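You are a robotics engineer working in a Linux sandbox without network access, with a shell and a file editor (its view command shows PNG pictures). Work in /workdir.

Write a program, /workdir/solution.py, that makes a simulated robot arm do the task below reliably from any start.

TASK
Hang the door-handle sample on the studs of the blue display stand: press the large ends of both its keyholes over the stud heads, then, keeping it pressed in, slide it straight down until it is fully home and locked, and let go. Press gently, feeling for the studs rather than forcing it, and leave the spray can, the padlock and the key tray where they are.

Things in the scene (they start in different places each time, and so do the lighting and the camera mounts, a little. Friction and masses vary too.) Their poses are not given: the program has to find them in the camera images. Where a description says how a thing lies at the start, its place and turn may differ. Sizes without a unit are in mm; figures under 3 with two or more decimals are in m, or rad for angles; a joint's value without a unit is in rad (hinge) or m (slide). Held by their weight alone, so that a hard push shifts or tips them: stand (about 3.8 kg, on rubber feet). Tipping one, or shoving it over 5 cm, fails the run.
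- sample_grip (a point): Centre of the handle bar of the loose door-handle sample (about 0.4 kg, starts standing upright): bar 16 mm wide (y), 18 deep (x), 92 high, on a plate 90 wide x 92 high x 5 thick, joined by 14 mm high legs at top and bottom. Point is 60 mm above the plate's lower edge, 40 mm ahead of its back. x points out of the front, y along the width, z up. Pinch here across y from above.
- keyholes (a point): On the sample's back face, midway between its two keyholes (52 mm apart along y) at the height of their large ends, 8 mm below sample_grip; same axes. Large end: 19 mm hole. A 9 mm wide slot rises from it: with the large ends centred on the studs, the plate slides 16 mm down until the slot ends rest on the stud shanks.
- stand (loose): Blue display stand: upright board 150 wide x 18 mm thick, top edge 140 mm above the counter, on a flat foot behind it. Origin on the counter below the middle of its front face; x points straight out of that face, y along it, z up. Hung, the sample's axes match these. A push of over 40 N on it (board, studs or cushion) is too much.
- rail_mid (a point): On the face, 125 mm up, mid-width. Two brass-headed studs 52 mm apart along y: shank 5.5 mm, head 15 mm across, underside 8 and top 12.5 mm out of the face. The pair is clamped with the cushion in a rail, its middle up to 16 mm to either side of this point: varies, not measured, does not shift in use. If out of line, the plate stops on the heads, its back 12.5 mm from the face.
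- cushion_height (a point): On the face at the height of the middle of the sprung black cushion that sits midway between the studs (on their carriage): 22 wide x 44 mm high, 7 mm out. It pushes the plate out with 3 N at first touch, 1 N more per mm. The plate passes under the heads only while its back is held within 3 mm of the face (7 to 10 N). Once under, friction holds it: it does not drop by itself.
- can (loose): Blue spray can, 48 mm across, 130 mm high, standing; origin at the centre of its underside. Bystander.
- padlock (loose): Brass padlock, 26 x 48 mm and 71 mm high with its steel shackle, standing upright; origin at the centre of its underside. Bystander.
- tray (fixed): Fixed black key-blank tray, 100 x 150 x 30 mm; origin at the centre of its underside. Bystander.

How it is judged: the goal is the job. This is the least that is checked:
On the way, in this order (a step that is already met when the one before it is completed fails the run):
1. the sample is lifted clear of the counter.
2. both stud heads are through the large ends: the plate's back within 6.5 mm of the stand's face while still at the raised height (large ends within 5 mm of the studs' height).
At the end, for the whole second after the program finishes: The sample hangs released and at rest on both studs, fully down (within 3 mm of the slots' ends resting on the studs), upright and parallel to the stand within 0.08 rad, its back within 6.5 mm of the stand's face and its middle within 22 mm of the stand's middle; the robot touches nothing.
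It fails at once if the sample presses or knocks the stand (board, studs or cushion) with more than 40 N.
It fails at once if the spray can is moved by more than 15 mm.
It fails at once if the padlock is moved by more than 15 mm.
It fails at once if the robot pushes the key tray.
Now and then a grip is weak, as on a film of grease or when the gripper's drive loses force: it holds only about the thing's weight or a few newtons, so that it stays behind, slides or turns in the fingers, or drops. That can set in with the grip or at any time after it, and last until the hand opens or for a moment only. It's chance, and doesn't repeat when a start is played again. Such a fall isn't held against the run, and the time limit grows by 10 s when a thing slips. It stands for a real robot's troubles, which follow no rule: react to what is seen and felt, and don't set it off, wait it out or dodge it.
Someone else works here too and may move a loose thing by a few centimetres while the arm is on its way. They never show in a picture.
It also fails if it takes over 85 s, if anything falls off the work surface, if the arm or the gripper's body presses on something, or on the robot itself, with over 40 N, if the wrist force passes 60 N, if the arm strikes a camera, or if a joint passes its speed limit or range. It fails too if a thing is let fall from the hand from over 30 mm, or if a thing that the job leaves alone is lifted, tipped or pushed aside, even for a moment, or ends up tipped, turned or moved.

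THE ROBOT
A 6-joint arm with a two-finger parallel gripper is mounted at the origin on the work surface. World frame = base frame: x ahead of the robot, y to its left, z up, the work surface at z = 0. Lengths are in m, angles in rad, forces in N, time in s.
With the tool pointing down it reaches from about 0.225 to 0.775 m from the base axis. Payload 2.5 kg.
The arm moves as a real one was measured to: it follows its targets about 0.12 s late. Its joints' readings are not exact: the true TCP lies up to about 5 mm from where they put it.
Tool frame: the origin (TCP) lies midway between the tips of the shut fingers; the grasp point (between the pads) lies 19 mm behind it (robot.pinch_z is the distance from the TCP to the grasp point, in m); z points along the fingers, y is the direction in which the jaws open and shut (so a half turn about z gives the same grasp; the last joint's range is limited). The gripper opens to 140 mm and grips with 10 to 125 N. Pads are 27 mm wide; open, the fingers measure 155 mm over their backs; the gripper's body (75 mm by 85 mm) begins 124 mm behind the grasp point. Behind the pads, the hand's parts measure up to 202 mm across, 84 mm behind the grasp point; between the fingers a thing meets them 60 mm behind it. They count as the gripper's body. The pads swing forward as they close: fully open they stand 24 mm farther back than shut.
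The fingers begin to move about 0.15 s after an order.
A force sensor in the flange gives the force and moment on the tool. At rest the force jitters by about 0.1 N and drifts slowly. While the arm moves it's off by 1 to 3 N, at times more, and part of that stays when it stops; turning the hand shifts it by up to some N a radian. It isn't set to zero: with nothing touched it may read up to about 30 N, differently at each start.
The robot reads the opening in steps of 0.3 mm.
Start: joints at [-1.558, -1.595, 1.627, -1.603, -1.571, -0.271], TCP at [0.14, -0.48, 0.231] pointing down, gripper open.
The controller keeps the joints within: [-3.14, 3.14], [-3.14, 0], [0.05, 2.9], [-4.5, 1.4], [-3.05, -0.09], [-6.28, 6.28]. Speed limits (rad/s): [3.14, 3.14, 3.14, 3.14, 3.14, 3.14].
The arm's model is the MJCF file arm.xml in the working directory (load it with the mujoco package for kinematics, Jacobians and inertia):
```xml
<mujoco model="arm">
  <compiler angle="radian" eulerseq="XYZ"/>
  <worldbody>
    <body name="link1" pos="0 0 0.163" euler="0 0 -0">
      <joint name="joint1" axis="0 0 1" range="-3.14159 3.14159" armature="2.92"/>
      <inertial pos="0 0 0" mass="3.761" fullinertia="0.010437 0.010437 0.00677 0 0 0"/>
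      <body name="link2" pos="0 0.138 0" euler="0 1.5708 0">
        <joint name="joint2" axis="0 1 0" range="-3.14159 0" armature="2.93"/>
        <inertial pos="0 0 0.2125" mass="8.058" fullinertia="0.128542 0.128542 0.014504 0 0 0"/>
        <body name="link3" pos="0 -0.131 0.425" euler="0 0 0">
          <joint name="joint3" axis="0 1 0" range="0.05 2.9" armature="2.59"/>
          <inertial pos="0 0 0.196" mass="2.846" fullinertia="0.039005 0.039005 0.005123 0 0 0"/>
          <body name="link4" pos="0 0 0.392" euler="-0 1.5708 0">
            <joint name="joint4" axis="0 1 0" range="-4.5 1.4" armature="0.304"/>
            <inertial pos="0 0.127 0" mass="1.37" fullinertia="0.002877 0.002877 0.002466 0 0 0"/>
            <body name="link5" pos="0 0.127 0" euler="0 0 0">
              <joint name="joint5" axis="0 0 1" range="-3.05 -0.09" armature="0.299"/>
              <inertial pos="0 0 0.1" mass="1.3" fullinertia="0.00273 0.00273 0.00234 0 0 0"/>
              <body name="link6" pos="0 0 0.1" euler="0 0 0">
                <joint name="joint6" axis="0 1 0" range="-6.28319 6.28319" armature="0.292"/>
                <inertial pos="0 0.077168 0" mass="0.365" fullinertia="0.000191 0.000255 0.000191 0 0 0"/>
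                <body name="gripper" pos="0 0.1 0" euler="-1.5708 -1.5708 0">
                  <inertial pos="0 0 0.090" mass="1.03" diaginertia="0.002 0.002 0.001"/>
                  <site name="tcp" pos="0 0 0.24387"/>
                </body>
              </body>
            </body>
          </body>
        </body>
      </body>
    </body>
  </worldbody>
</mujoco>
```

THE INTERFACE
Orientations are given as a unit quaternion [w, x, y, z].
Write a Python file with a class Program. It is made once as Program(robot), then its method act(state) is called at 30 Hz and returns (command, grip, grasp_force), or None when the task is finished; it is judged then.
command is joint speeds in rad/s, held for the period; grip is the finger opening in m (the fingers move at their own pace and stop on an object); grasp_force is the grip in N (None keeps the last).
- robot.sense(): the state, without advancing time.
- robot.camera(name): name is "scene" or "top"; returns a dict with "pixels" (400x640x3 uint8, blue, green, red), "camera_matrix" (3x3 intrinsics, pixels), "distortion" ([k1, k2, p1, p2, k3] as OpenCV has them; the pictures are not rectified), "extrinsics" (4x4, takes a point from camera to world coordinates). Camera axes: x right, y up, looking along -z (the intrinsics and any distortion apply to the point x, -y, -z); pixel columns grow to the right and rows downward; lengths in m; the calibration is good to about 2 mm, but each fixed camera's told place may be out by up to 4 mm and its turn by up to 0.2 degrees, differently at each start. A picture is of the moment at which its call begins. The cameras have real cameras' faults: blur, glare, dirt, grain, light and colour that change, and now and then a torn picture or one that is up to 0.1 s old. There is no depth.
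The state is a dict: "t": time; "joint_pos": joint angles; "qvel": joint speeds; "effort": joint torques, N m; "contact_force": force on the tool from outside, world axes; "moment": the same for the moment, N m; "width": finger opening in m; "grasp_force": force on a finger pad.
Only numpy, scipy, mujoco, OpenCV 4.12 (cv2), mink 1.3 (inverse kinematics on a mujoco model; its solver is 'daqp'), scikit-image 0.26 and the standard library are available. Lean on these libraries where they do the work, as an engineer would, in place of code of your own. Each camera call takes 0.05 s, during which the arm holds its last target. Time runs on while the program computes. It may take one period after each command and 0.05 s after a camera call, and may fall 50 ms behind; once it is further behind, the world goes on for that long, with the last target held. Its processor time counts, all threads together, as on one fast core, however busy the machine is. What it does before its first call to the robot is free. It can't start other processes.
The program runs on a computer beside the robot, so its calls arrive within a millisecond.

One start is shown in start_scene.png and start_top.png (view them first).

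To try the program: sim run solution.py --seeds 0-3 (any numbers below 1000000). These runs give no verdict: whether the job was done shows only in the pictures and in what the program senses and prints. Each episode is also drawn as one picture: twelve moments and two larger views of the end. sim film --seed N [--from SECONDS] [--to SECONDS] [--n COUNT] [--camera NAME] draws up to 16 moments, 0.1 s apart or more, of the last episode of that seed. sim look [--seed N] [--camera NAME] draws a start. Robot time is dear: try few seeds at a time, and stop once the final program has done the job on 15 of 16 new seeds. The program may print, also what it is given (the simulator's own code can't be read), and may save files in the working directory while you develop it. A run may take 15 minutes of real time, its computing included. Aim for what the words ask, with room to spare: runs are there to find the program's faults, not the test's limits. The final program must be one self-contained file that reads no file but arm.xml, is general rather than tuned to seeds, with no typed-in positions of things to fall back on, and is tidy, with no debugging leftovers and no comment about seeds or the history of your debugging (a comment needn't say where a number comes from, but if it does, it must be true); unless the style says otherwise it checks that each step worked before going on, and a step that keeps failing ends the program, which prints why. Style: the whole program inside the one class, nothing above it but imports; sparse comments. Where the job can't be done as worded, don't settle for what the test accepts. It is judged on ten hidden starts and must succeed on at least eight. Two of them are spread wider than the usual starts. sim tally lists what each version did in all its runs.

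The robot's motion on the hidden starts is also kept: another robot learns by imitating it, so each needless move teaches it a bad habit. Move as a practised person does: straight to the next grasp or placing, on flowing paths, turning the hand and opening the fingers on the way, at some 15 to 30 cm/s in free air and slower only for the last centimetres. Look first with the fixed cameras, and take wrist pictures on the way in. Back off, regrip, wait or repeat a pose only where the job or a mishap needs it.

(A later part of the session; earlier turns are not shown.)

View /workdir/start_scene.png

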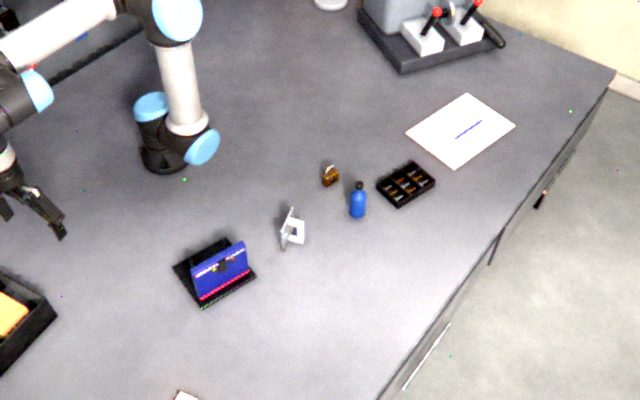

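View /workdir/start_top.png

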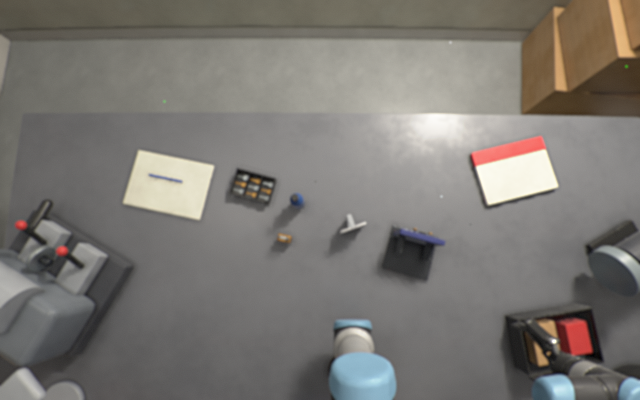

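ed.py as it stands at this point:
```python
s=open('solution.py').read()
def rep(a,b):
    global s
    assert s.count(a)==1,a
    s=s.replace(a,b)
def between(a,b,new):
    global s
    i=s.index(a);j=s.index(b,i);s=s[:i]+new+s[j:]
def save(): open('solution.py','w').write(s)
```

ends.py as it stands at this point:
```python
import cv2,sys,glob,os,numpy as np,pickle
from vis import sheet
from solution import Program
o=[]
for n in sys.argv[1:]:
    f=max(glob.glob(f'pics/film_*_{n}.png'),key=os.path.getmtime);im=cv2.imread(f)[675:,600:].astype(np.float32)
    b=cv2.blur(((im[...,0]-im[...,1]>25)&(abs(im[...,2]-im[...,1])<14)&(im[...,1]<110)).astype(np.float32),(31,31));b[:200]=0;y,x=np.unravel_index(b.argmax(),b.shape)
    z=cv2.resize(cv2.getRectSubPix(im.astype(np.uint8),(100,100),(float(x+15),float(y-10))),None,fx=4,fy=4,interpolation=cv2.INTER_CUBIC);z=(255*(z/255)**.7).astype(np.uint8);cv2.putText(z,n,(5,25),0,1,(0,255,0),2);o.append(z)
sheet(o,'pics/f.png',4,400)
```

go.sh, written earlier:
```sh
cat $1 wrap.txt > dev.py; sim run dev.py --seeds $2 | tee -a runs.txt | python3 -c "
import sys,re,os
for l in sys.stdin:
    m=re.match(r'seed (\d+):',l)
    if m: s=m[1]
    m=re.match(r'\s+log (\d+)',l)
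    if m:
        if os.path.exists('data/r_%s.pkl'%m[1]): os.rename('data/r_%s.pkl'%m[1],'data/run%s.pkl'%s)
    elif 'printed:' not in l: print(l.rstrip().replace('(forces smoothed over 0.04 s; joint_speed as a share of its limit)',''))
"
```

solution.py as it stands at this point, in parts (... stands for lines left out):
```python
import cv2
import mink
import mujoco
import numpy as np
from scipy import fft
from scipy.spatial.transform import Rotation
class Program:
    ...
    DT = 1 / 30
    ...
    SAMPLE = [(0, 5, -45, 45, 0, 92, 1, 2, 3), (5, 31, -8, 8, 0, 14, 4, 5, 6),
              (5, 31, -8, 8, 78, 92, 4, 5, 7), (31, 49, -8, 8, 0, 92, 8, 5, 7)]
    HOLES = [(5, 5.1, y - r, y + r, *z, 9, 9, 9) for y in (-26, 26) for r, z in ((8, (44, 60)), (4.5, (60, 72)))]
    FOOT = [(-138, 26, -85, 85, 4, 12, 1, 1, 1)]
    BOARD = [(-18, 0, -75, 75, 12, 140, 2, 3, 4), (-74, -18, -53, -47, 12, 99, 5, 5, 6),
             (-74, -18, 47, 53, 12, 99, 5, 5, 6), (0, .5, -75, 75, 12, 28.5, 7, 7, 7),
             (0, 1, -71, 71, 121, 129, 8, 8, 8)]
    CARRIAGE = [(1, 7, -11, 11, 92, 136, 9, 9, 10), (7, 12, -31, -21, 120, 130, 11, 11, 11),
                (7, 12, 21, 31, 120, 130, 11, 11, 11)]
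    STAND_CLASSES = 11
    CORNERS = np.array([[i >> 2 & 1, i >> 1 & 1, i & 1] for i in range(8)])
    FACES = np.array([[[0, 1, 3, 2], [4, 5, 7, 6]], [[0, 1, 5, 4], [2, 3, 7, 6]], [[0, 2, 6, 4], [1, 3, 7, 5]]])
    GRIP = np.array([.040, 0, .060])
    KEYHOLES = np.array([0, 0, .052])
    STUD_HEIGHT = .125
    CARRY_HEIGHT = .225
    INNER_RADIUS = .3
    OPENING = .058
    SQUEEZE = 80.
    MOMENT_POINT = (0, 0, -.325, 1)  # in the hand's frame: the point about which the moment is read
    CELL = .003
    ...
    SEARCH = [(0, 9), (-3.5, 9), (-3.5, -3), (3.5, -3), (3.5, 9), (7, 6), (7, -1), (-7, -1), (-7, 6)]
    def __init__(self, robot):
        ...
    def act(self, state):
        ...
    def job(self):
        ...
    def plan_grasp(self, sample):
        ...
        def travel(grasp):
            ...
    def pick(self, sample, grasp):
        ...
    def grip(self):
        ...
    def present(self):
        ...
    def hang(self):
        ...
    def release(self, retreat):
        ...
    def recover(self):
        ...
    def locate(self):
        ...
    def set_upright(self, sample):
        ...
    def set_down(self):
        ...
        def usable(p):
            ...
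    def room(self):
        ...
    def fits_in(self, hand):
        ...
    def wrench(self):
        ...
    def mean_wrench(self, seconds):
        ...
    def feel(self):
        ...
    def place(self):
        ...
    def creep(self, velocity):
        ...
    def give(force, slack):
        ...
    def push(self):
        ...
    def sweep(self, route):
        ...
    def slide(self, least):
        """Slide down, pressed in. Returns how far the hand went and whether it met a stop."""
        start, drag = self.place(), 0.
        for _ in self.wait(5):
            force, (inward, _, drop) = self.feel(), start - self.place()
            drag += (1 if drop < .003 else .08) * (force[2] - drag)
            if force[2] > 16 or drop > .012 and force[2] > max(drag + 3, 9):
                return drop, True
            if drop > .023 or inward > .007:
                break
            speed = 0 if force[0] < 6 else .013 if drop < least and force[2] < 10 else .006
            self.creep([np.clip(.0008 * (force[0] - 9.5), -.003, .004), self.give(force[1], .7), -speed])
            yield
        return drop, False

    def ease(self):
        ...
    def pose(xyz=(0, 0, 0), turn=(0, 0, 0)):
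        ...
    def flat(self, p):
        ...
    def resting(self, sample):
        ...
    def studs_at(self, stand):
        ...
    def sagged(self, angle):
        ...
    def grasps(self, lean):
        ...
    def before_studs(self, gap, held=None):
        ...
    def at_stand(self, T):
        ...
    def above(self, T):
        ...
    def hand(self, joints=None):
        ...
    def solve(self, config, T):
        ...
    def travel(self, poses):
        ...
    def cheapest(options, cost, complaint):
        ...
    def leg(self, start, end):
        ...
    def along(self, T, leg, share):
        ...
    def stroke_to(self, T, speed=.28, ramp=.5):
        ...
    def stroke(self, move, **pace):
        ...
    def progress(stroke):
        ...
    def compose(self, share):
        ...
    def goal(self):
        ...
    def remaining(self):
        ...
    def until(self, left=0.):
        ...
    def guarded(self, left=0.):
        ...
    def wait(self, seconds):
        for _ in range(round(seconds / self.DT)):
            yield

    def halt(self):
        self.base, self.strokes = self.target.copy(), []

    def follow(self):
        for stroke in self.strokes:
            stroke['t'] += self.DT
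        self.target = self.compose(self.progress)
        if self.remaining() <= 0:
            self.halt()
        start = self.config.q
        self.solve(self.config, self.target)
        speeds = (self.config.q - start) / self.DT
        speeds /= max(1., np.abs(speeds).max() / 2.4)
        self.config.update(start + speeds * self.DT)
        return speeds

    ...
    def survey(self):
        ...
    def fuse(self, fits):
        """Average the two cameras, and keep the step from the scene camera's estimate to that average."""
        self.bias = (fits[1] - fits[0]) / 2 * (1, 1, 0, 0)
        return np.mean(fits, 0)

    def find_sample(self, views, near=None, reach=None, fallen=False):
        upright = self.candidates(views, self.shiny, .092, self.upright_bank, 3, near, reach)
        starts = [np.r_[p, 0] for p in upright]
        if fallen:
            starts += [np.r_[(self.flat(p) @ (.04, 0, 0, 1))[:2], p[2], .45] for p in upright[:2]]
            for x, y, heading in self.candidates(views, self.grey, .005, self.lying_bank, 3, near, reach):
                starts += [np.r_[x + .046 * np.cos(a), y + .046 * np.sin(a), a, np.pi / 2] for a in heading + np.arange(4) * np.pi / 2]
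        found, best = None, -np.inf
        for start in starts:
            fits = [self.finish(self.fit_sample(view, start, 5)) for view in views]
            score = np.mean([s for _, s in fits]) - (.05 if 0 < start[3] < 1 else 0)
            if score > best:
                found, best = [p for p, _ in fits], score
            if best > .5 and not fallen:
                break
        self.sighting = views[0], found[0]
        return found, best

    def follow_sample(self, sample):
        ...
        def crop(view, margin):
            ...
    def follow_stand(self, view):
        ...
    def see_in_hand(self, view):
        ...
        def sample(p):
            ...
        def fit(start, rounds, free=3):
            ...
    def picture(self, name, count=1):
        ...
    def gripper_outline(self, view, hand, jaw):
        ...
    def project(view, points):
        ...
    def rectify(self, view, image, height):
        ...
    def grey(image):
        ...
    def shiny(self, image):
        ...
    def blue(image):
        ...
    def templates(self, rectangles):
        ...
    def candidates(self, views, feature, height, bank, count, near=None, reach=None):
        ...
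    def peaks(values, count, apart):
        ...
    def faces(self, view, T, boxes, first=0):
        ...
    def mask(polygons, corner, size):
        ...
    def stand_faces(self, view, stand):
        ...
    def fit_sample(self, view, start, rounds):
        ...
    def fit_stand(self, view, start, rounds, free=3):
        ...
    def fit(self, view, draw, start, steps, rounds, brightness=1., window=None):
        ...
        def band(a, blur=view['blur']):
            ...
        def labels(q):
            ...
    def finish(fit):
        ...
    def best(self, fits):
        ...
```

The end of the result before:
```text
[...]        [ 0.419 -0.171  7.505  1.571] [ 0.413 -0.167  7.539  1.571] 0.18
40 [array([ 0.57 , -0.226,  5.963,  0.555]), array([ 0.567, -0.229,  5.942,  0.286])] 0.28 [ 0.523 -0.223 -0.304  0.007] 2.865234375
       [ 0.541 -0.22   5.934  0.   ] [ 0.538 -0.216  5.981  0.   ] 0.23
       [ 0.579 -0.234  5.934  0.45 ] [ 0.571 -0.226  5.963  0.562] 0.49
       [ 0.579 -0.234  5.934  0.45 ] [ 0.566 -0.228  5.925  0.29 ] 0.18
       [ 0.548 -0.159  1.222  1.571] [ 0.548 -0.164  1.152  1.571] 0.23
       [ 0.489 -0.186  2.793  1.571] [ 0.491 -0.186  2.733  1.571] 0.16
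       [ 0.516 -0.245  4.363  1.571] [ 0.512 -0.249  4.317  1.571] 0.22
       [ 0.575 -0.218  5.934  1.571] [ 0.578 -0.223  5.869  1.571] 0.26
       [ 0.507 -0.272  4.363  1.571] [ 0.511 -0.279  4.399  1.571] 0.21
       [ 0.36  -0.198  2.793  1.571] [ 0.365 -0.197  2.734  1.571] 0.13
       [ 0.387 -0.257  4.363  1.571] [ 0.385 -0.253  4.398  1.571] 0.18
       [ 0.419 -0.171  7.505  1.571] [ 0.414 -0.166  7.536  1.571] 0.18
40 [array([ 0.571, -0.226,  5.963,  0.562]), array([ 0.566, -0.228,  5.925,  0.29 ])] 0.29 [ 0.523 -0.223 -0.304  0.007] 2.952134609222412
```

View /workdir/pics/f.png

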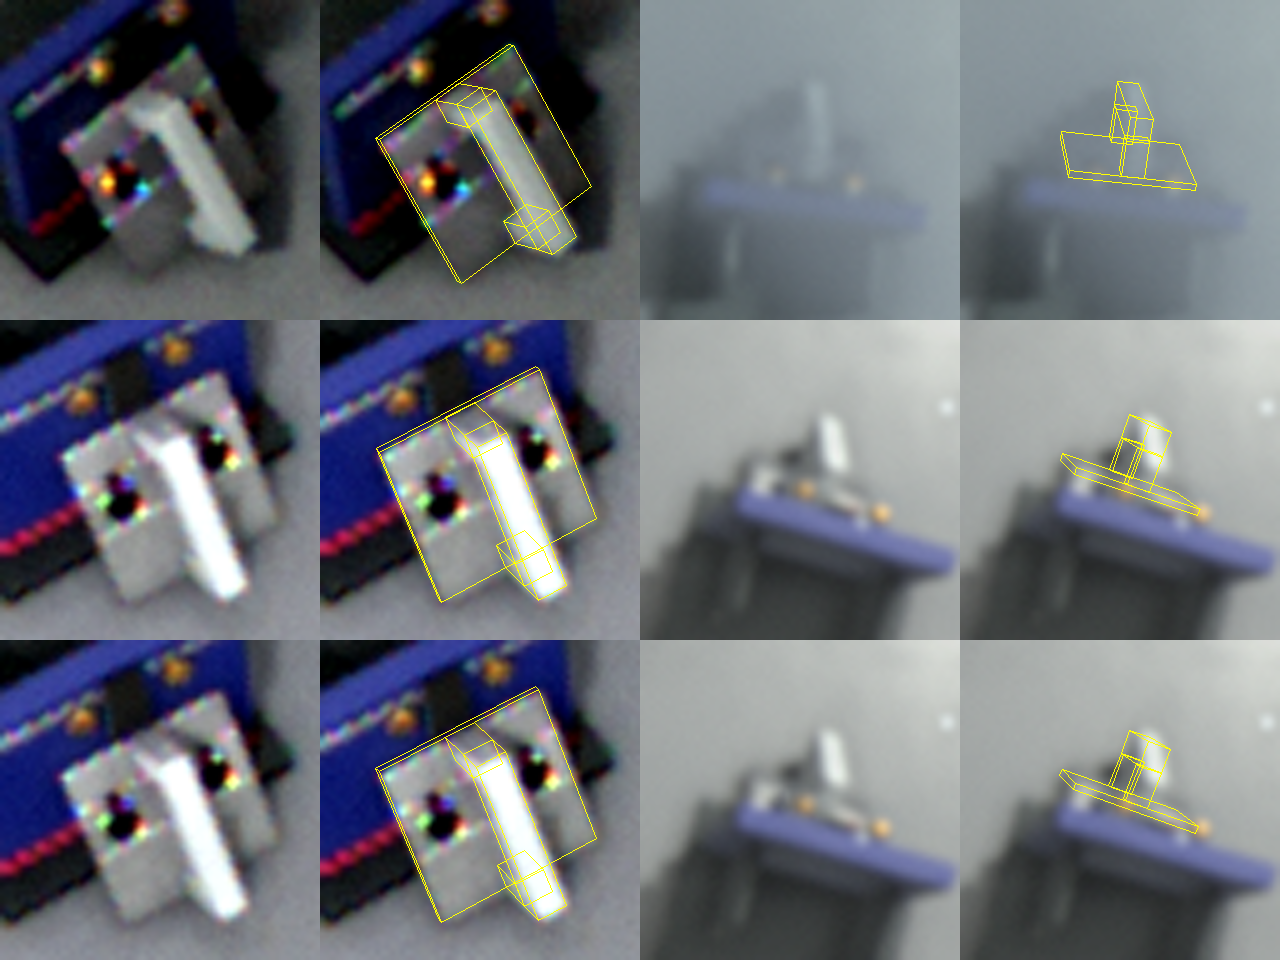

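```bash
cd /workdir; python3 - <<'E'
from ed import *
rep("""            fits = [self.finish(self.fit_sample(view, start, 5)) for view in views]
""","""            behind_board = fallen and self.at_stand(self.resting(start))  # as the top camera sees it
            fits = [self.finish(self.fit_sample(view, start, 5)) for view in (views[:1] if behind_board else views)]
""")
rep("""        self.bias = (fits[1] - fits[0]) / 2 * (1, 1, 0, 0)
""","""        if len(fits) == 1:
            return fits[0] + self.bias
        self.bias = (fits[1] - fits[0]) / 2 * (1, 1, 0, 0)
""")
save()
s=open('/workdir/inj.py').read();t=s[s.index('_B0=Program'):]
open('/workdir/inj.py','w').write(open('/workdir/solution.py').read()+'\n'+t)
E
bash go.sh inj.py 40; sed -n 1,300p solution.py
```

```text
seed 40: ran (43.38 s, 2.58 s of it while the program computed)
  peaks : {'wrist_N': 15.99, 'joint_speed': 0.49}
    find [[0.404, 0.3, 5.051, 0.0], [0.402, 0.288, 5.036, 0.0]] 0.55
    mode D
    inhand [-4.8  4.4] 0.0 9.4
    At 12.8 s INJECTED.
    find [[0.596, -0.233, 4.231, 0.0]] 0.14
    find [[0.57, -0.226, 5.964, 0.557]] 0.44
    find [[0.25, -0.347, 5.759, 0.0]] 0.41
    inhand [-2.1  3.2] 0.0 35.9
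    push True [-0.1  0.1 -0.1] 38.8
    slide True [  0.3  -0.1 -15.8]
    The sample is hung.
seed 40 drawn, picture: /workdir/pics/film_55_40.png
1 run
import cv2
import mink
import mujoco
import numpy as np
from scipy import fft
from scipy.spatial.transform import Rotation


class Program:
    """Hangs the handle sample on the stand's studs. Each step is a generator that yields once per period."""

    DT = 1 / 30
    # Boxes in mm: x, y and z ranges, then the colour class of the faces normal to x, y and z.
    SAMPLE = [(0, 5, -45, 45, 0, 92, 1, 2, 3), (5, 31, -8, 8, 0, 14, 4, 5, 6),
              (5, 31, -8, 8, 78, 92, 4, 5, 7), (31, 49, -8, 8, 0, 92, 8, 5, 7)]
    HOLES = [(5, 5.1, y - r, y + r, *z, 9, 9, 9) for y in (-26, 26) for r, z in ((8, (44, 60)), (4.5, (60, 72)))]
    FOOT = [(-138, 26, -85, 85, 4, 12, 1, 1, 1)]
    BOARD = [(-18, 0, -75, 75, 12, 140, 2, 3, 4), (-74, -18, -53, -47, 12, 99, 5, 5, 6),
             (-74, -18, 47, 53, 12, 99, 5, 5, 6), (0, .5, -75, 75, 12, 28.5, 7, 7, 7),
             (0, 1, -71, 71, 121, 129, 8, 8, 8)]
    CARRIAGE = [(1, 7, -11, 11, 92, 136, 9, 9, 10), (7, 12, -31, -21, 120, 130, 11, 11, 11),
                (7, 12, 21, 31, 120, 130, 11, 11, 11)]
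    STAND_CLASSES = 11
    CORNERS = np.array([[i >> 2 & 1, i >> 1 & 1, i & 1] for i in range(8)])
    FACES = np.array([[[0, 1, 3, 2], [4, 5, 7, 6]], [[0, 1, 5, 4], [2, 3, 7, 6]], [[0, 2, 6, 4], [1, 3, 7, 5]]])
    GRIP = np.array([.040, 0, .060])
    KEYHOLES = np.array([0, 0, .052])
    STUD_HEIGHT = .125
    CARRY_HEIGHT = .225
    INNER_RADIUS = .3
    OPENING = .058
    SQUEEZE = 80.
    MOMENT_POINT = (0, 0, -.325, 1)  # in the hand's frame: the point about which the moment is read
    CELL = .003
    # Sideways and upward offsets in mm along which the studs are felt for.
    SEARCH = [(0, 9), (-3.5, 9), (-3.5, -3), (3.5, -3), (3.5, 9), (7, 6), (7, -1), (-7, -1), (-7, 6)]

    def __init__(self, robot):
        cv2.setNumThreads(1)
        self.robot = robot
        model = mujoco.MjModel.from_xml_path('arm.xml')
        self.ranges = model.jnt_range
        self.config, self.scratch = mink.Configuration(model), mink.Configuration(model)
        self.task = mink.FrameTask('tcp', 'site', position_cost=1., orientation_cost=.3)
        self.limits = [mink.ConfigurationLimit(model)]
        self.grid = np.dstack(np.meshgrid(.1 + self.CELL * np.arange(256), -.55 + self.CELL * np.arange(384), indexing='ij'))
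        self.headings = np.arange(36) * np.pi / 18
        self.upright_bank = self.templates([(-1, 6, -45, 45), (6, 49, -8, 8)])
        self.lying_bank = self.templates([(-46, 46, -45, 45)])
        self.board_bank = self.templates([(-18, 0, -75, 75)])
        self.state = robot.sense()
        self.config.update(self.state['joint_pos'])
        self.target = self.hand()
        self.halt()
        self.opening = self.state['width']
        self.held = None  # the sample's pose in the hand
        self.slack = 0.  # for how long the grip on it has lacked force
        self.last_seen = None
        self.bias = np.zeros(4)
        self.script = self.job()

    def act(self, state):
        self.state = state
        self.slack = self.slack + self.DT if self.held is not None and state['grasp_force'] < self.SQUEEZE / 2 else 0.
        try:
            if self.held is not None and state['width'] < .008:
                self.held = None
                if np.linalg.norm(self.hand()[:2, 3] - self.last_seen[:2]) > .08:
                    self.last_seen = np.r_[self.hand()[:2, 3], 0, 0]
                self.script.throw(RuntimeError('the sample slipped out of the fingers'))
            else:
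                next(self.script)
        except StopIteration:
            return None
        return self.follow(), self.opening, self.SQUEEZE

    # ---- the job

    def job(self):
        sample = None
        for attempt in range(6):
            try:
                if attempt:
                    sample = yield from self.recover()
                if sample is None:
                    sample = self.survey()
                for _ in range(3):
                    if sample[3]:
                        sample = yield from self.set_upright(sample)
                if sample[3]:
                    raise RuntimeError('the sample could not be stood up')
                yield from self.pick(sample, self.plan_grasp(sample))
                yield from self.present()
                yield from self.hang()
                yield from self.release(self.studs[:3, :3] @ (.025, 0, .08))
                yield from self.until()
                print('The sample is hung.')
                return
            except RuntimeError as trouble:
                print(f'At {self.state["t"]:.1f} s {trouble}.')
                self.halt()
        print('Giving up after six attempts.')

    def plan_grasp(self, sample):
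        """The upright grasp that takes the least joint travel to the sample and on to the stand."""
        def travel(grasp):
            ready = self.before_studs(.04, np.linalg.inv(grasp))
            return self.travel([self.above(self.resting(sample) @ grasp), self.above(ready), ready])
        return self.cheapest(self.grasps(0.), travel, 'the sample or the stand is out of reach')

    def pick(self, sample, grasp):
        """Reach for the bar, looking twice on the way in in case it has been moved, and grip it."""
        back = lambda T, distance: T @ self.pose((0, 0, -distance))
        goal = self.resting(sample) @ grasp
        self.opening = self.OPENING
        self.stroke_to(self.above(goal) if sample[3] else back(goal, .13))
        yield from self.until(.38)
        if sample[3]:
            self.stroke_to(back(goal, .09), speed=.2)
            yield from self.until(.3)
        moved = self.follow_sample(sample)
        if moved is not None:
            sample, goal = moved, self.resting(moved) @ grasp
            self.stroke_to(back(goal, .1), ramp=.3)
            yield from self.until(.3)
        self.stroke_to(goal, speed=.17)
        while np.linalg.norm(self.hand()[:3, 3] - goal[:3, 3]) > .09:
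            yield
        moved = self.follow_sample(sample)
        if moved is not None:
            sample, goal = moved, self.resting(moved) @ grasp
            self.halt()
            self.stroke_to(back(goal, .07), ramp=.25)
            yield from self.until(.1)
            self.stroke_to(goal, speed=.17, ramp=.35)
        yield from self.guarded()
        self.last_seen = sample
        for _ in range(3):
            yield from self.grip()
            self.held = np.linalg.inv(grasp)
            if self.at_stand(goal):
                self.stroke(self.studs[:3, :3] @ (.035, 0, .01), ramp=.35)  # out from under the studs
                yield from self.guarded(.25)
            self.stroke_to(self.above(self.goal()))
            while self.hand()[2, 3] - goal[2, 3] < .008 and self.slack < .06:
                yield
            if self.slack < .06:
                yield from self.guarded(.45)
                return
            print('The grip gave way at lift-off; taking a fresh one.')
            self.halt()
            yield from self.release((0, 0, 0))
            self.stroke_to(goal, ramp=.25)
            yield from self.guarded()
        raise RuntimeError('the grip kept giving way')

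    def grip(self):
        self.opening = 0.
        firm = 0
        for _ in self.wait(1.):
            yield
            firm = firm + 1 if self.state['grasp_force'] > self.SQUEEZE / 2 else 0
            if firm > 2:
                break
        if firm <= 2 or not .011 < self.state['width'] < .019:
            raise RuntimeError('the fingers did not get a firm hold of the bar')

    def present(self):
        """Carry the sample to the stand and line it up with the studs as the scene camera sees the two."""
        self.stroke_to(self.above(self.before_studs(.04)))
        yield from self.guarded(.35)
        if (yield from self.follow_stand(self.picture('scene'))):
            self.stroke_to(self.above(self.before_studs(.04)), ramp=.3)
        yield from self.until(.3)
        for _ in range(3):
            self.stroke_to(self.before_studs(.04), speed=.2, ramp=.4)
            yield from self.guarded()
            yield from self.wait(.15)
            view = self.picture('scene', 2)
            if not (yield from self.follow_stand(view)):
                break
        offset, sag = self.see_in_hand(view)
        self.studs = self.studs_at(self.stand) @ self.pose((*-offset, 0))
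        # The wrist takes out most of a sag. A little is left, since too much would hold the plate off by its lower edge.
        left = sag if sag < .07 else .04
        self.held = self.held @ self.sagged(sag) @ self.pose(self.KEYHOLES, (0, left, 0)) @ self.pose(-self.KEYHOLES)
        if sag > .4 or np.abs(offset).max() > .018 or not np.isfinite(self.travel([self.before_studs(.02)])):
            raise RuntimeError('the sample has shifted in the fingers')
        if left < sag:
            self.stroke_to(self.before_studs(.03), ramp=.35)
            yield from self.guarded()
            yield from self.wait(.2)
        self.tare, self.upward = (yield from self.mean_wrench(.1)), 0.
        self.stroke_to(self.before_studs(.02), ramp=.25)
        yield from self.guarded(.1)

    def hang(self):
        route = [np.array(point) / 1000 for point in self.SEARCH]
        for _ in range(8):
            if (yield from self.push()):
                break
            yield from self.sweep(route)
        else:
            raise RuntimeError('the plate kept catching on the heads')
        start, least = self.goal(), .012
        for _ in range(3):
            drop, stopped = yield from self.slide(least)
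            hooked = yield from self.ease()
            if not hooked:
                self.stroke((0, 0, drop), speed=.02, ramp=.2)
                yield from self.until()
                raise RuntimeError('the plate did not pass under the heads')
            if stopped and drop > least:
                return
            # The heads hold the plate, so it is safe to take a fresh grip.
            held, self.held, self.opening = self.held, None, .035
            yield from self.wait(.4)
            self.stroke_to(self.pose(self.studs[:3, :3] @ (.002, 0, -.005)) @ start, ramp=.25)
            yield from self.until()
            yield from self.grip()
            self.held, least = held, -.002
        raise RuntimeError('the plate would not slide home')

    def release(self, retreat):
        self.held, self.opening = None, self.OPENING
        for _ in self.wait(1.):
            yield
            if self.state['width'] > .035:
                self.stroke(retreat, ramp=.4)
                return
        raise RuntimeError('the fingers did not open')

    # ---- mishaps

    def recover(self):
        """Get the sample onto the counter and the hand clear of it. Returns where it is, or None before the survey."""
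        if self.last_seen is None:
            return None
        self.free = self.room()
        if self.held is None:
            yield from self.release((0, 0, 0))
        elif self.place()[0] < .028 and np.linalg.norm(self.place()) < .05:
            self.stroke(self.studs[:3, 0] * (.045 - self.place()[0]), speed=.05, ramp=.3)
            yield from self.until()
            yield from self.wait(.15)
            self.held = self.held @ self.sagged(self.see_in_hand(self.picture('scene', 2))[1])
        self.stroke_to(self.above(self.goal()), speed=.2)
        yield from self.until(.2)
        if self.held is not None:
            yield from self.set_down()
        return (yield from self.locate())

    def locate(self):
        yield from self.until()
        (sample,), score = self.find_sample([self.picture('scene', 2)], self.last_seen[:2], .04)
        if score > .3 and np.cos(sample[2] - self.last_seen[2]) > .95 and np.linalg.norm(sample[:2] - self.last_seen[:2]) < .025:
            return sample + self.bias
        for swing, reach in ((.7, .2), (1.2, .4)):
            bearing = min(np.arctan2(self.last_seen[1], self.last_seen[0]) + swing, 1.3)
            yaw = np.arctan2(*self.goal()[1::-1, 0])
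            self.stroke_to(self.pose((.42 * np.cos(bearing), .42 * np.sin(bearing), .26), (0, 0, yaw)) @ self.pose(turn=(np.pi, 0, 0)))
            yield from self.until()
            yield from self.wait(.2)
            fits, score = self.find_sample([self.picture(name, 3) for name in ('scene', 'top')], self.last_seen[:2], reach, fallen=True)
            if score > .28:
                return self.fuse(fits)
        raise RuntimeError('the sample was not found standing, leaning or on its back')

    def set_upright(self, sample):
        """Share a fallen sample's turn between the grasp and the setting down, with the hand tilted for both."""
        for tilt in (.8, .55, 0.):
            goal = lambda grasp: self.resting(sample) @ grasp
            travel = lambda grasp: self.travel([self.above(goal(grasp)), goal(grasp)])
            options = [g for g in self.grasps(sample[3] - tilt) if tilt == 0 or sample[3] > 1.3 and self.fits_in(goal(g))]
            if any(np.isfinite(travel(g)) for g in options):
                break
        yield from self.pick(sample, self.cheapest(options, travel, 'the fallen sample is out of reach'))
        yield from self.set_down()
        return (yield from self.locate())

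    def set_down(self):
        """Put the sample on a free part of the counter, upright if the hand's tilt allows it, else on its back."""
        grasp, here = np.linalg.inv(self.held), self.goal()
        pitch = 0. if -grasp[2, 2] > .45 else np.pi / 2
        radius = np.linalg.norm(self.grid, axis=2)
        merit = 3 * np.minimum(self.free, .15) - np.linalg.norm(self.grid - here[:2, 3], axis=2) / 2
        merit[(radius < .42) | (radius > .65) | (np.abs(self.grid[..., 1]) > .35)] = -9
        spots = [np.r_[self.grid[cell], heading, pitch] for cell in self.peaks(merit, 4, 20) for heading in self.headings[::3]]
        goal = lambda p: self.resting(p) @ grasp
        spots.sort(key=lambda p: -np.trace(here[:3, :3].T @ goal(p)[:3, :3]))

        def usable(p):
            poses = [goal(p)] + ([self.resting(p) @ self.grasps(pitch - .8)[0]] if pitch else [])
            return all(self.fits_in(T) for T in poses) and np.isfinite(self.travel([self.above(poses[0]), poses[0]]))
        spot = next(filter(usable, spots), None)
        if spot is None:
            raise RuntimeError('there is no room to put the sample down')
        self.last_seen = spot
        self.stroke_to(self.above(goal(spot)))
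        yield from self.until(.3)
```

```bash
cd /workdir; python3 - <<'E'
from ed import *
rep("while np.linalg.norm(self.hand()[:3, 3] - goal[:3, 3]) > .09:","while self.remaining() and np.linalg.norm(self.hand()[:3, 3] - goal[:3, 3]) > .09:")
rep("while self.hand()[2, 3] - goal[2, 3] < .008 and","while self.remaining() and self.hand()[2, 3] - goal[2, 3] < .008 and")
rep("""taking a fresh one.')
            self.halt()
""","""taking a fresh one.')
            self.stop()
""")
rep("""        self.target = self.hand()
        self.halt()
        self.opening""","""        self.stop()
        self.opening""")
rep("""        self.target = self.hand()
        self.halt()
        yield from self.release""","""        self.stop()
        yield from self.release""")
rep("""                self.target = self.hand()
                raise""","""                self.stop()
                raise""")
rep("""    def follow(self):""","""    def stop(self):
        \"\"\"Halt where the hand is, not where its target has run ahead to.\"\"\"
        self.target = self.hand()
        self.halt()

    def follow(self):""")
rep("start, drag = self.place(), 0.","start, drag, rising = self.place(), 0., 0")
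rep("""            if force[2] > 16 or drop > .012 and force[2] > max(drag + 3, 9):
""","""            rising = rising + 1 if drop > .012 and force[2] > max(drag + 2.5, 8) else 0
            if force[2] > 16 or rising > 1:
""")
rep("""            if stopped and drop > least:
""","""            if stopped and drop > least:
                print(f'The plate slid {1000 * drop:.1f} mm to its stop and the heads hold it.')
""")
rep("(radius < .42) | (radius > .65) |","(radius < .42) | (radius > .65) | (self.grid[..., 0] < .3) |")
rep("        self.last_seen = None\n        self.bias = np.zeros(4)\n","        self.last_seen = None\n        self.bias = np.zeros(4)  # from the scene camera's estimate of a pose to the mean of both cameras\n")
rep('''        """Average the two cameras, and keep the step from the scene camera's estimate to that average."""\n''','')
save()
E
sim run solution.py --seeds 1000-1015 | grep -v -e printed: -e drawn | sed 's/(forces smoothed.*limit)//' | tee final1.txt; python3 ends.py $(seq 1000 1015)
```

View /workdir/pics/f.png

```text
seed 1000: ran (18.42 s, 0.81 s of it while the program computed)
  peaks : {'wrist_N': 13.33, 'joint_speed': 0.31}; upsets: ['sample was moved 30 mm at 3.7 s']
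    The plate slid 16.3 mm to its stop and the heads hold it.
    The sample is hung.
seed 1001: ran (16.16 s, 0.64 s of it while the program computed)
  peaks : {'wrist_N': 12.18, 'joint_speed': 0.35}; upsets: ['sample was moved 31 mm at 3.3 s']
    The plate slid 15.7 mm to its stop and the heads hold it.
    The sample is hung.
seed 1002: ran (15.18 s, 0.3 s of it while the program computed)
  peaks : {'wrist_N': 12.48, 'joint_speed': 0.25}
    The plate slid 15.8 mm to its stop and the heads hold it.
    The sample is hung.
seed 1003: ran (16.67 s, 0.89 s of it while the program computed)
  peaks : {'wrist_N': 14.12, 'joint_speed': 0.51}; upsets: ['sample was moved 34 mm at 3.3 s']
    The plate slid 15.9 mm to its stop and the heads hold it.
    The sample is hung.
seed 1004: ran (16.41 s, 0.33 s of it while the program computed)
  peaks : {'wrist_N': 13.01, 'joint_speed': 0.52}; upsets: ['sample was moved 32 mm at 3.4 s']
    The plate slid 15.9 mm to its stop and the heads hold it.
    The sample is hung.
seed 1005: ran (16.22 s, 0.31 s of it while the program computed)
  peaks : {'wrist_N': 12.59, 'joint_speed': 0.44}
    The plate slid 16.3 mm to its stop and the heads hold it.
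    The sample is hung.
seed 1006: ran (17.05 s, 0.37 s of it while the program computed)
  peaks : {'wrist_N': 12.27, 'joint_speed': 0.4}; upsets: ['sample was moved 27 mm at 3.5 s']
    The plate slid 16.1 mm to its stop and the heads hold it.
    The sample is hung.
seed 1007: ran (16.02 s, 0.41 s of it while the program computed)
  peaks : {'wrist_N': 12.37, 'joint_speed': 0.51}; upsets: ['sample was moved 19 mm at 2.5 s']
    The plate slid 16.5 mm to its stop and the heads hold it.
    The sample is hung.
seed 1008: ran (16.68 s, 0.43 s of it while the program computed)
  peaks : {'wrist_N': 12.52, 'joint_speed': 0.61}; upsets: ['sample was moved 19 mm at 3.0 s']
    The plate slid 16.0 mm to its stop and the heads hold it.
    The sample is hung.
seed 1009: ran (18.32 s, 0.31 s of it while the program computed)
  peaks : {'wrist_N': 13.92, 'joint_speed': 0.3}; upsets: ['sample was moved 32 mm at 3.2 s']
    The grip gave way at lift-off; taking a fresh one.
    The plate slid 16.0 mm to its stop and the heads hold it.
    The sample is hung.
seed 1010: ran (17.28 s, 0.3 s of it while the program computed)
  peaks : {'wrist_N': 12.94, 'joint_speed': 0.53}
    The grip gave way at lift-off; taking a fresh one.
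    The plate slid 15.8 mm to its stop and the heads hold it.
    The sample is hung.
seed 1011: ran (16.71 s, 0.36 s of it while the program computed)
  peaks : {'wrist_N': 12.81, 'joint_speed': 0.43}; upsets: ['sample was moved 32 mm at 3.4 s']
    The plate slid 16.3 mm to its stop and the heads hold it.
    The sample is hung.
seed 1012: ran (15.22 s, 0.43 s of it while the program computed)
  peaks : {'wrist_N': 11.86, 'joint_speed': 0.41}
    The plate slid 15.3 mm to its stop and the heads hold it.
    The sample is hung.
seed 1013: ran (41.39 s, 0.79 s of it while the program computed)
  peaks : {'wrist_N': 17.41, 'joint_speed': 0.29}; upsets: ['sample was moved 30 mm at 3.5 s']
    At 19.4 s the plate did not pass under the heads.
    The plate slid 15.4 mm to its stop and the heads hold it.
    The sample is hung.
seed 1014: ran (16.12 s, 0.7 s of it while the program computed)
  peaks : {'wrist_N': 12.68, 'joint_speed': 0.52}
    The plate slid 15.7 mm to its stop and the heads hold it.
    The sample is hung.
seed 1015: ran (16.64 s, 0.59 s of it while the program computed)
  peaks : {'wrist_N': 13.06, 'joint_speed': 0.38}; upsets: ['sample was moved 29 mm at 3.2 s']
    The plate slid 16.1 mm to its stop and the heads hold it.
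    The sample is hung.
16 run
```

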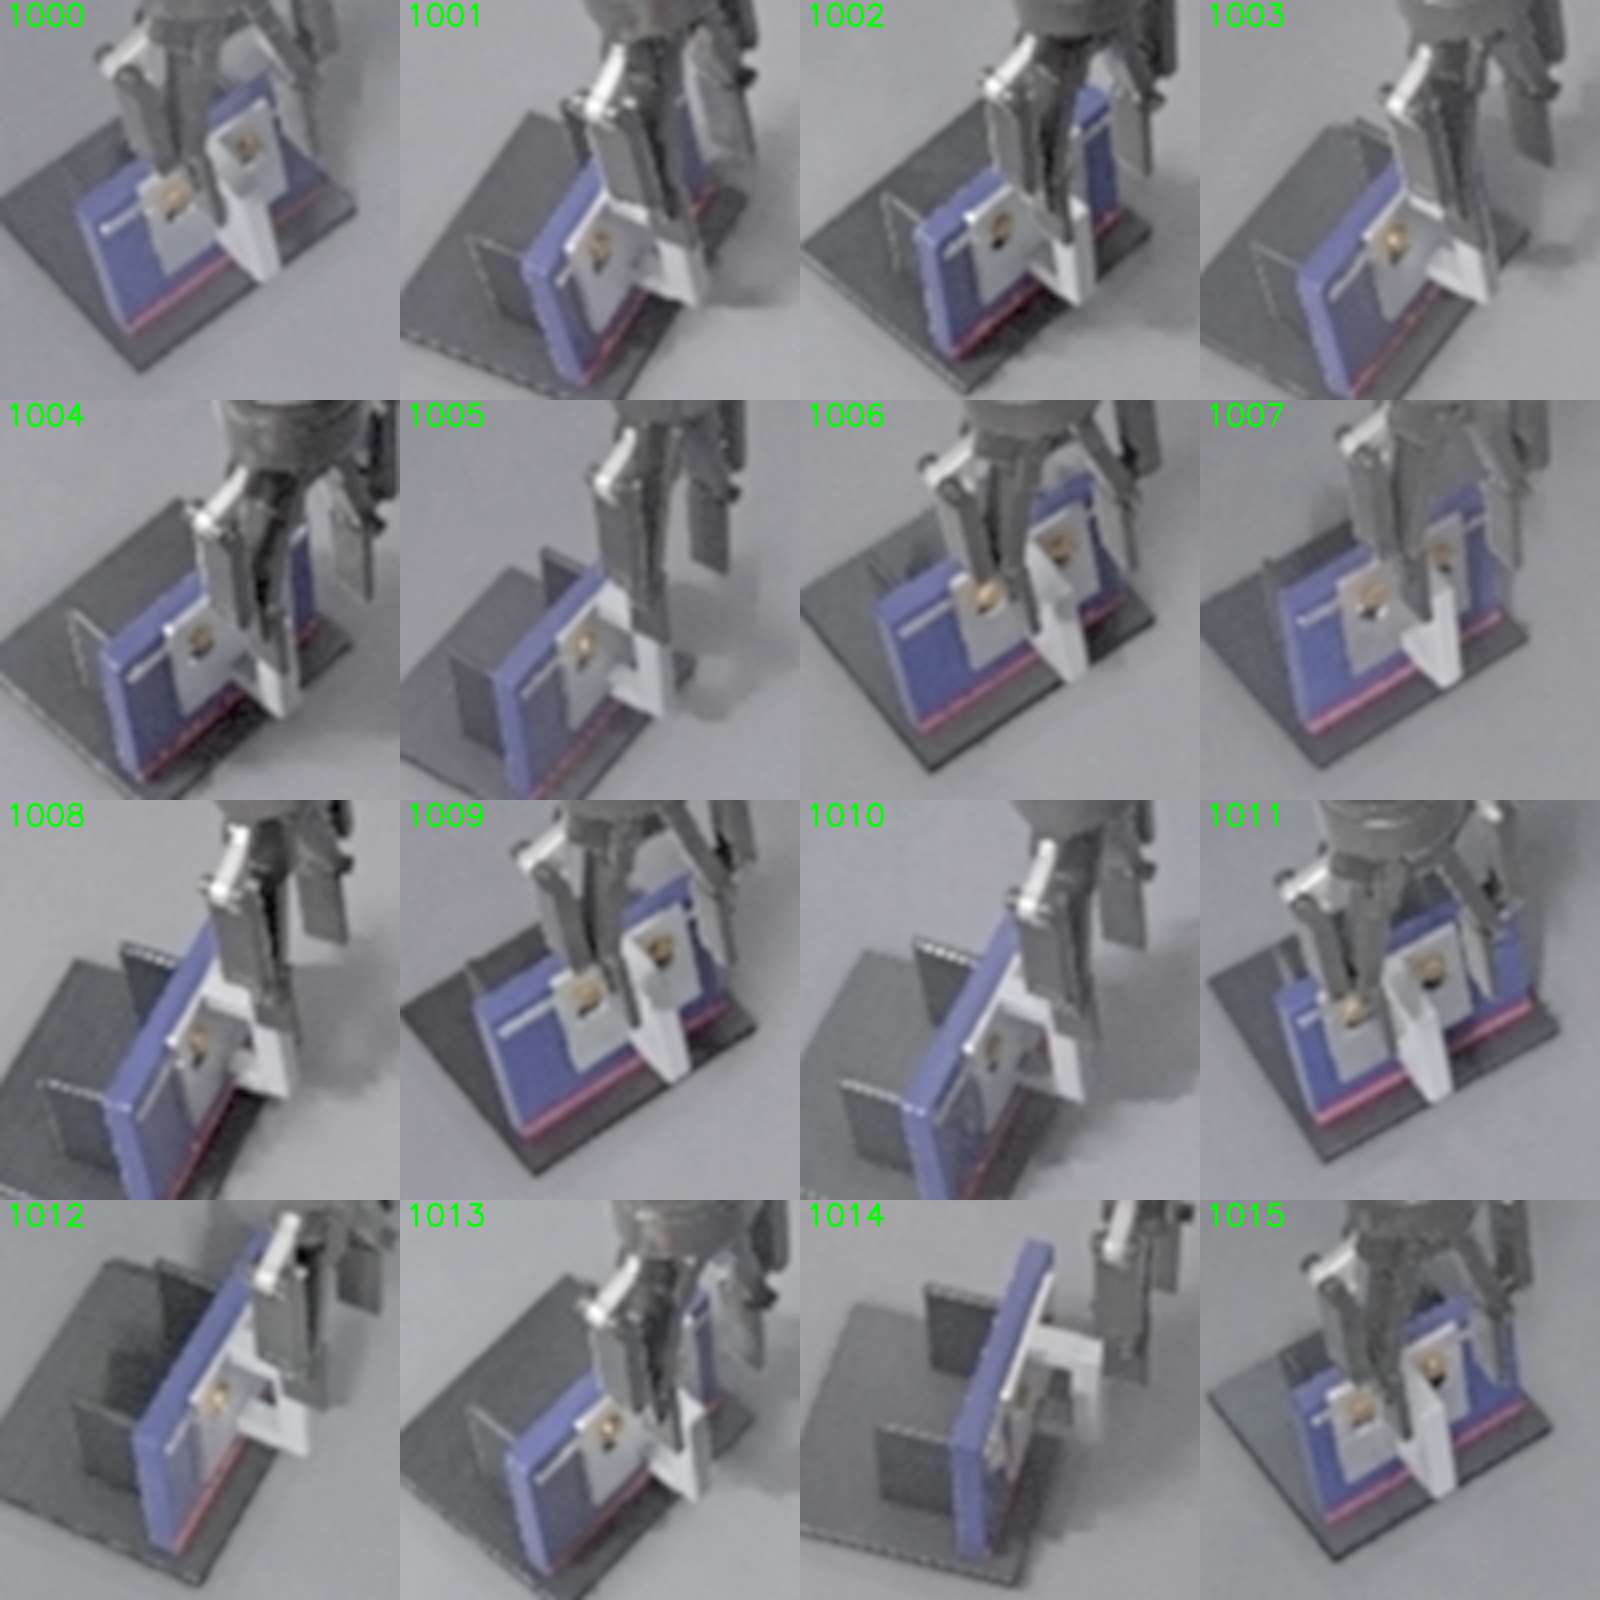

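```bash
cd /workdir; sim film --seed 1013 --from 8 --to 30 --n 16; sim tally | tail -4; grep -n -i -E "seed|debug|pickle|open\(" solution.py; wc -l solution.py
```

```text
picture: /workdir/pics/part_1_1013.png
version 8, dev.py: 4 runs, on seeds 36-39; peak wrist force 17 N, highest fall 3 mm, largest shift of a thing to be left alone 0 mm
version 9, dev.py: 2 runs, on seeds 39-40; peak wrist force 13 N, highest fall 1 mm, largest shift of a thing to be left alone 0 mm
version 10, dev.py: 1 runs, on seeds 40; peak wrist force 16 N, highest fall 1 mm, largest shift of a thing to be left alone 0 mm
version 11, solution.py as it stands: 16 runs, on seeds 1000-1015; peak wrist force 17 N, highest fall 1 mm, largest shift of a thing to be left alone 0 mm
866 solution.py
```

View /workdir/pics/part_1_1013.png

```bash
cd /workdir; sim tally | head -8; mkdir -p dev; mv a?.py t?.py tr*.py base.py v1.py e1.py inj.py dev.py vis.py st*.py mont.py zoom.py plot.py rec.py sp.py ends.py drop.py ed.py grab.py go.sh wrap.txt runs.txt final1.txt o1 o2 o3 dev/; ls
```

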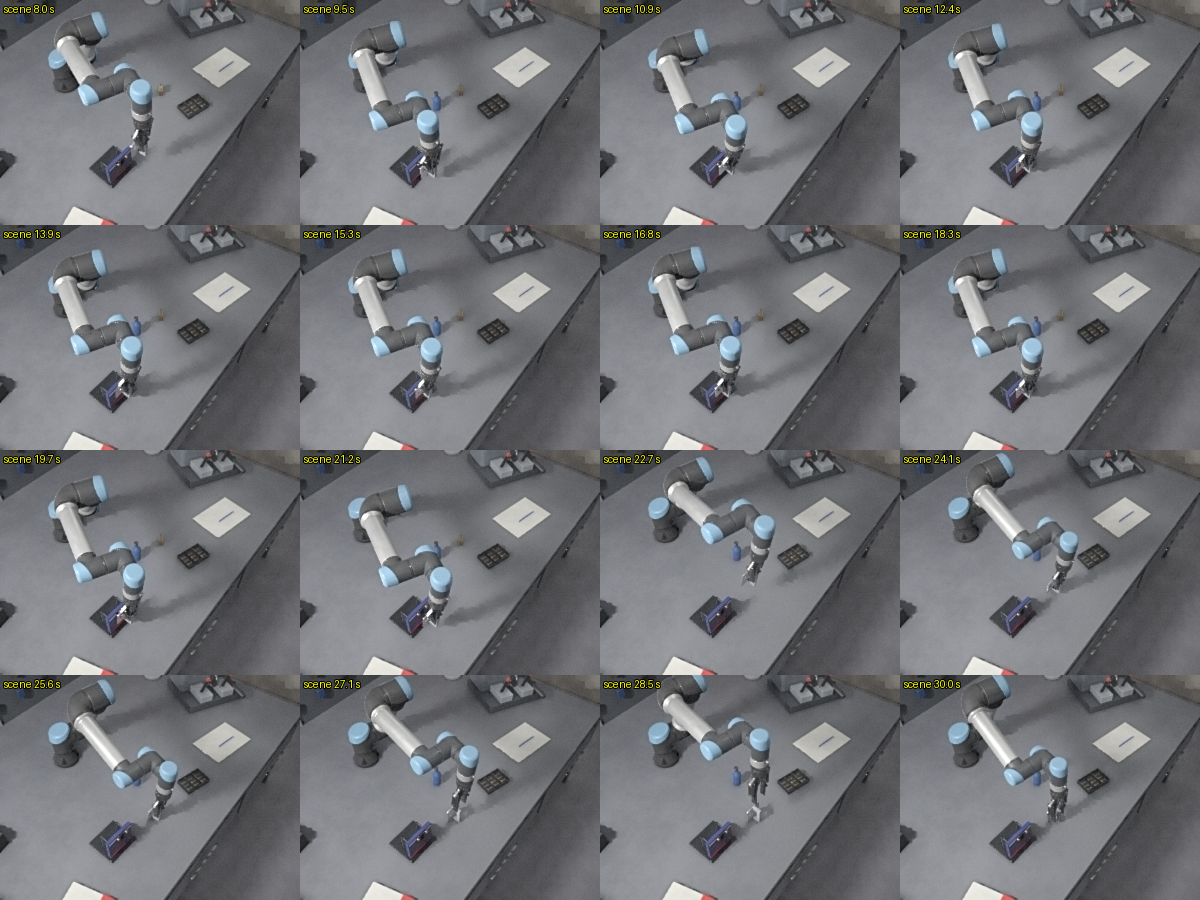

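```text
version 1, grab.py: 2 runs, on seeds 0-1; peak wrist force 0 N, highest fall 0 mm, largest shift of a thing to be left alone 0 mm
version 2, grab.py: 10 runs, on seeds 2-11; peak wrist force 0 N, highest fall 0 mm, largest shift of a thing to be left alone 0 mm
version 3, e1.py: 3 runs, on seeds 0-2; peak wrist force 18 N, highest fall 0 mm, largest shift of a thing to be left alone 0 mm
version 4, dev.py: 8 runs, on seeds 2-9; peak wrist force 64 N, highest fall 0 mm, largest shift of a thing to be left alone 0 mm
version 5, dev.py: 10 runs, on seeds 2,12-20; peak wrist force 15 N, highest fall 3 mm, largest shift of a thing to be left alone 0 mm
version 6, dev.py: 3 runs, on seeds 21-23; peak wrist force 19 N, highest fall 0 mm, largest shift of a thing to be left alone 0 mm
version 7, dev.py: 12 runs, on seeds 24-35; peak wrist force 14 N, highest fall 0 mm, largest shift of a thing to be left alone 0 mm
version 8, dev.py: 4 runs, on seeds 36-39; peak wrist force 17 N, highest fall 3 mm, largest shift of a thing to be left alone 0 mm
arm.xml
data
dev
pics
solution.py
start_scene.png
start_top.png
mv: cannot stat 'tr.py': No such file or directory
```

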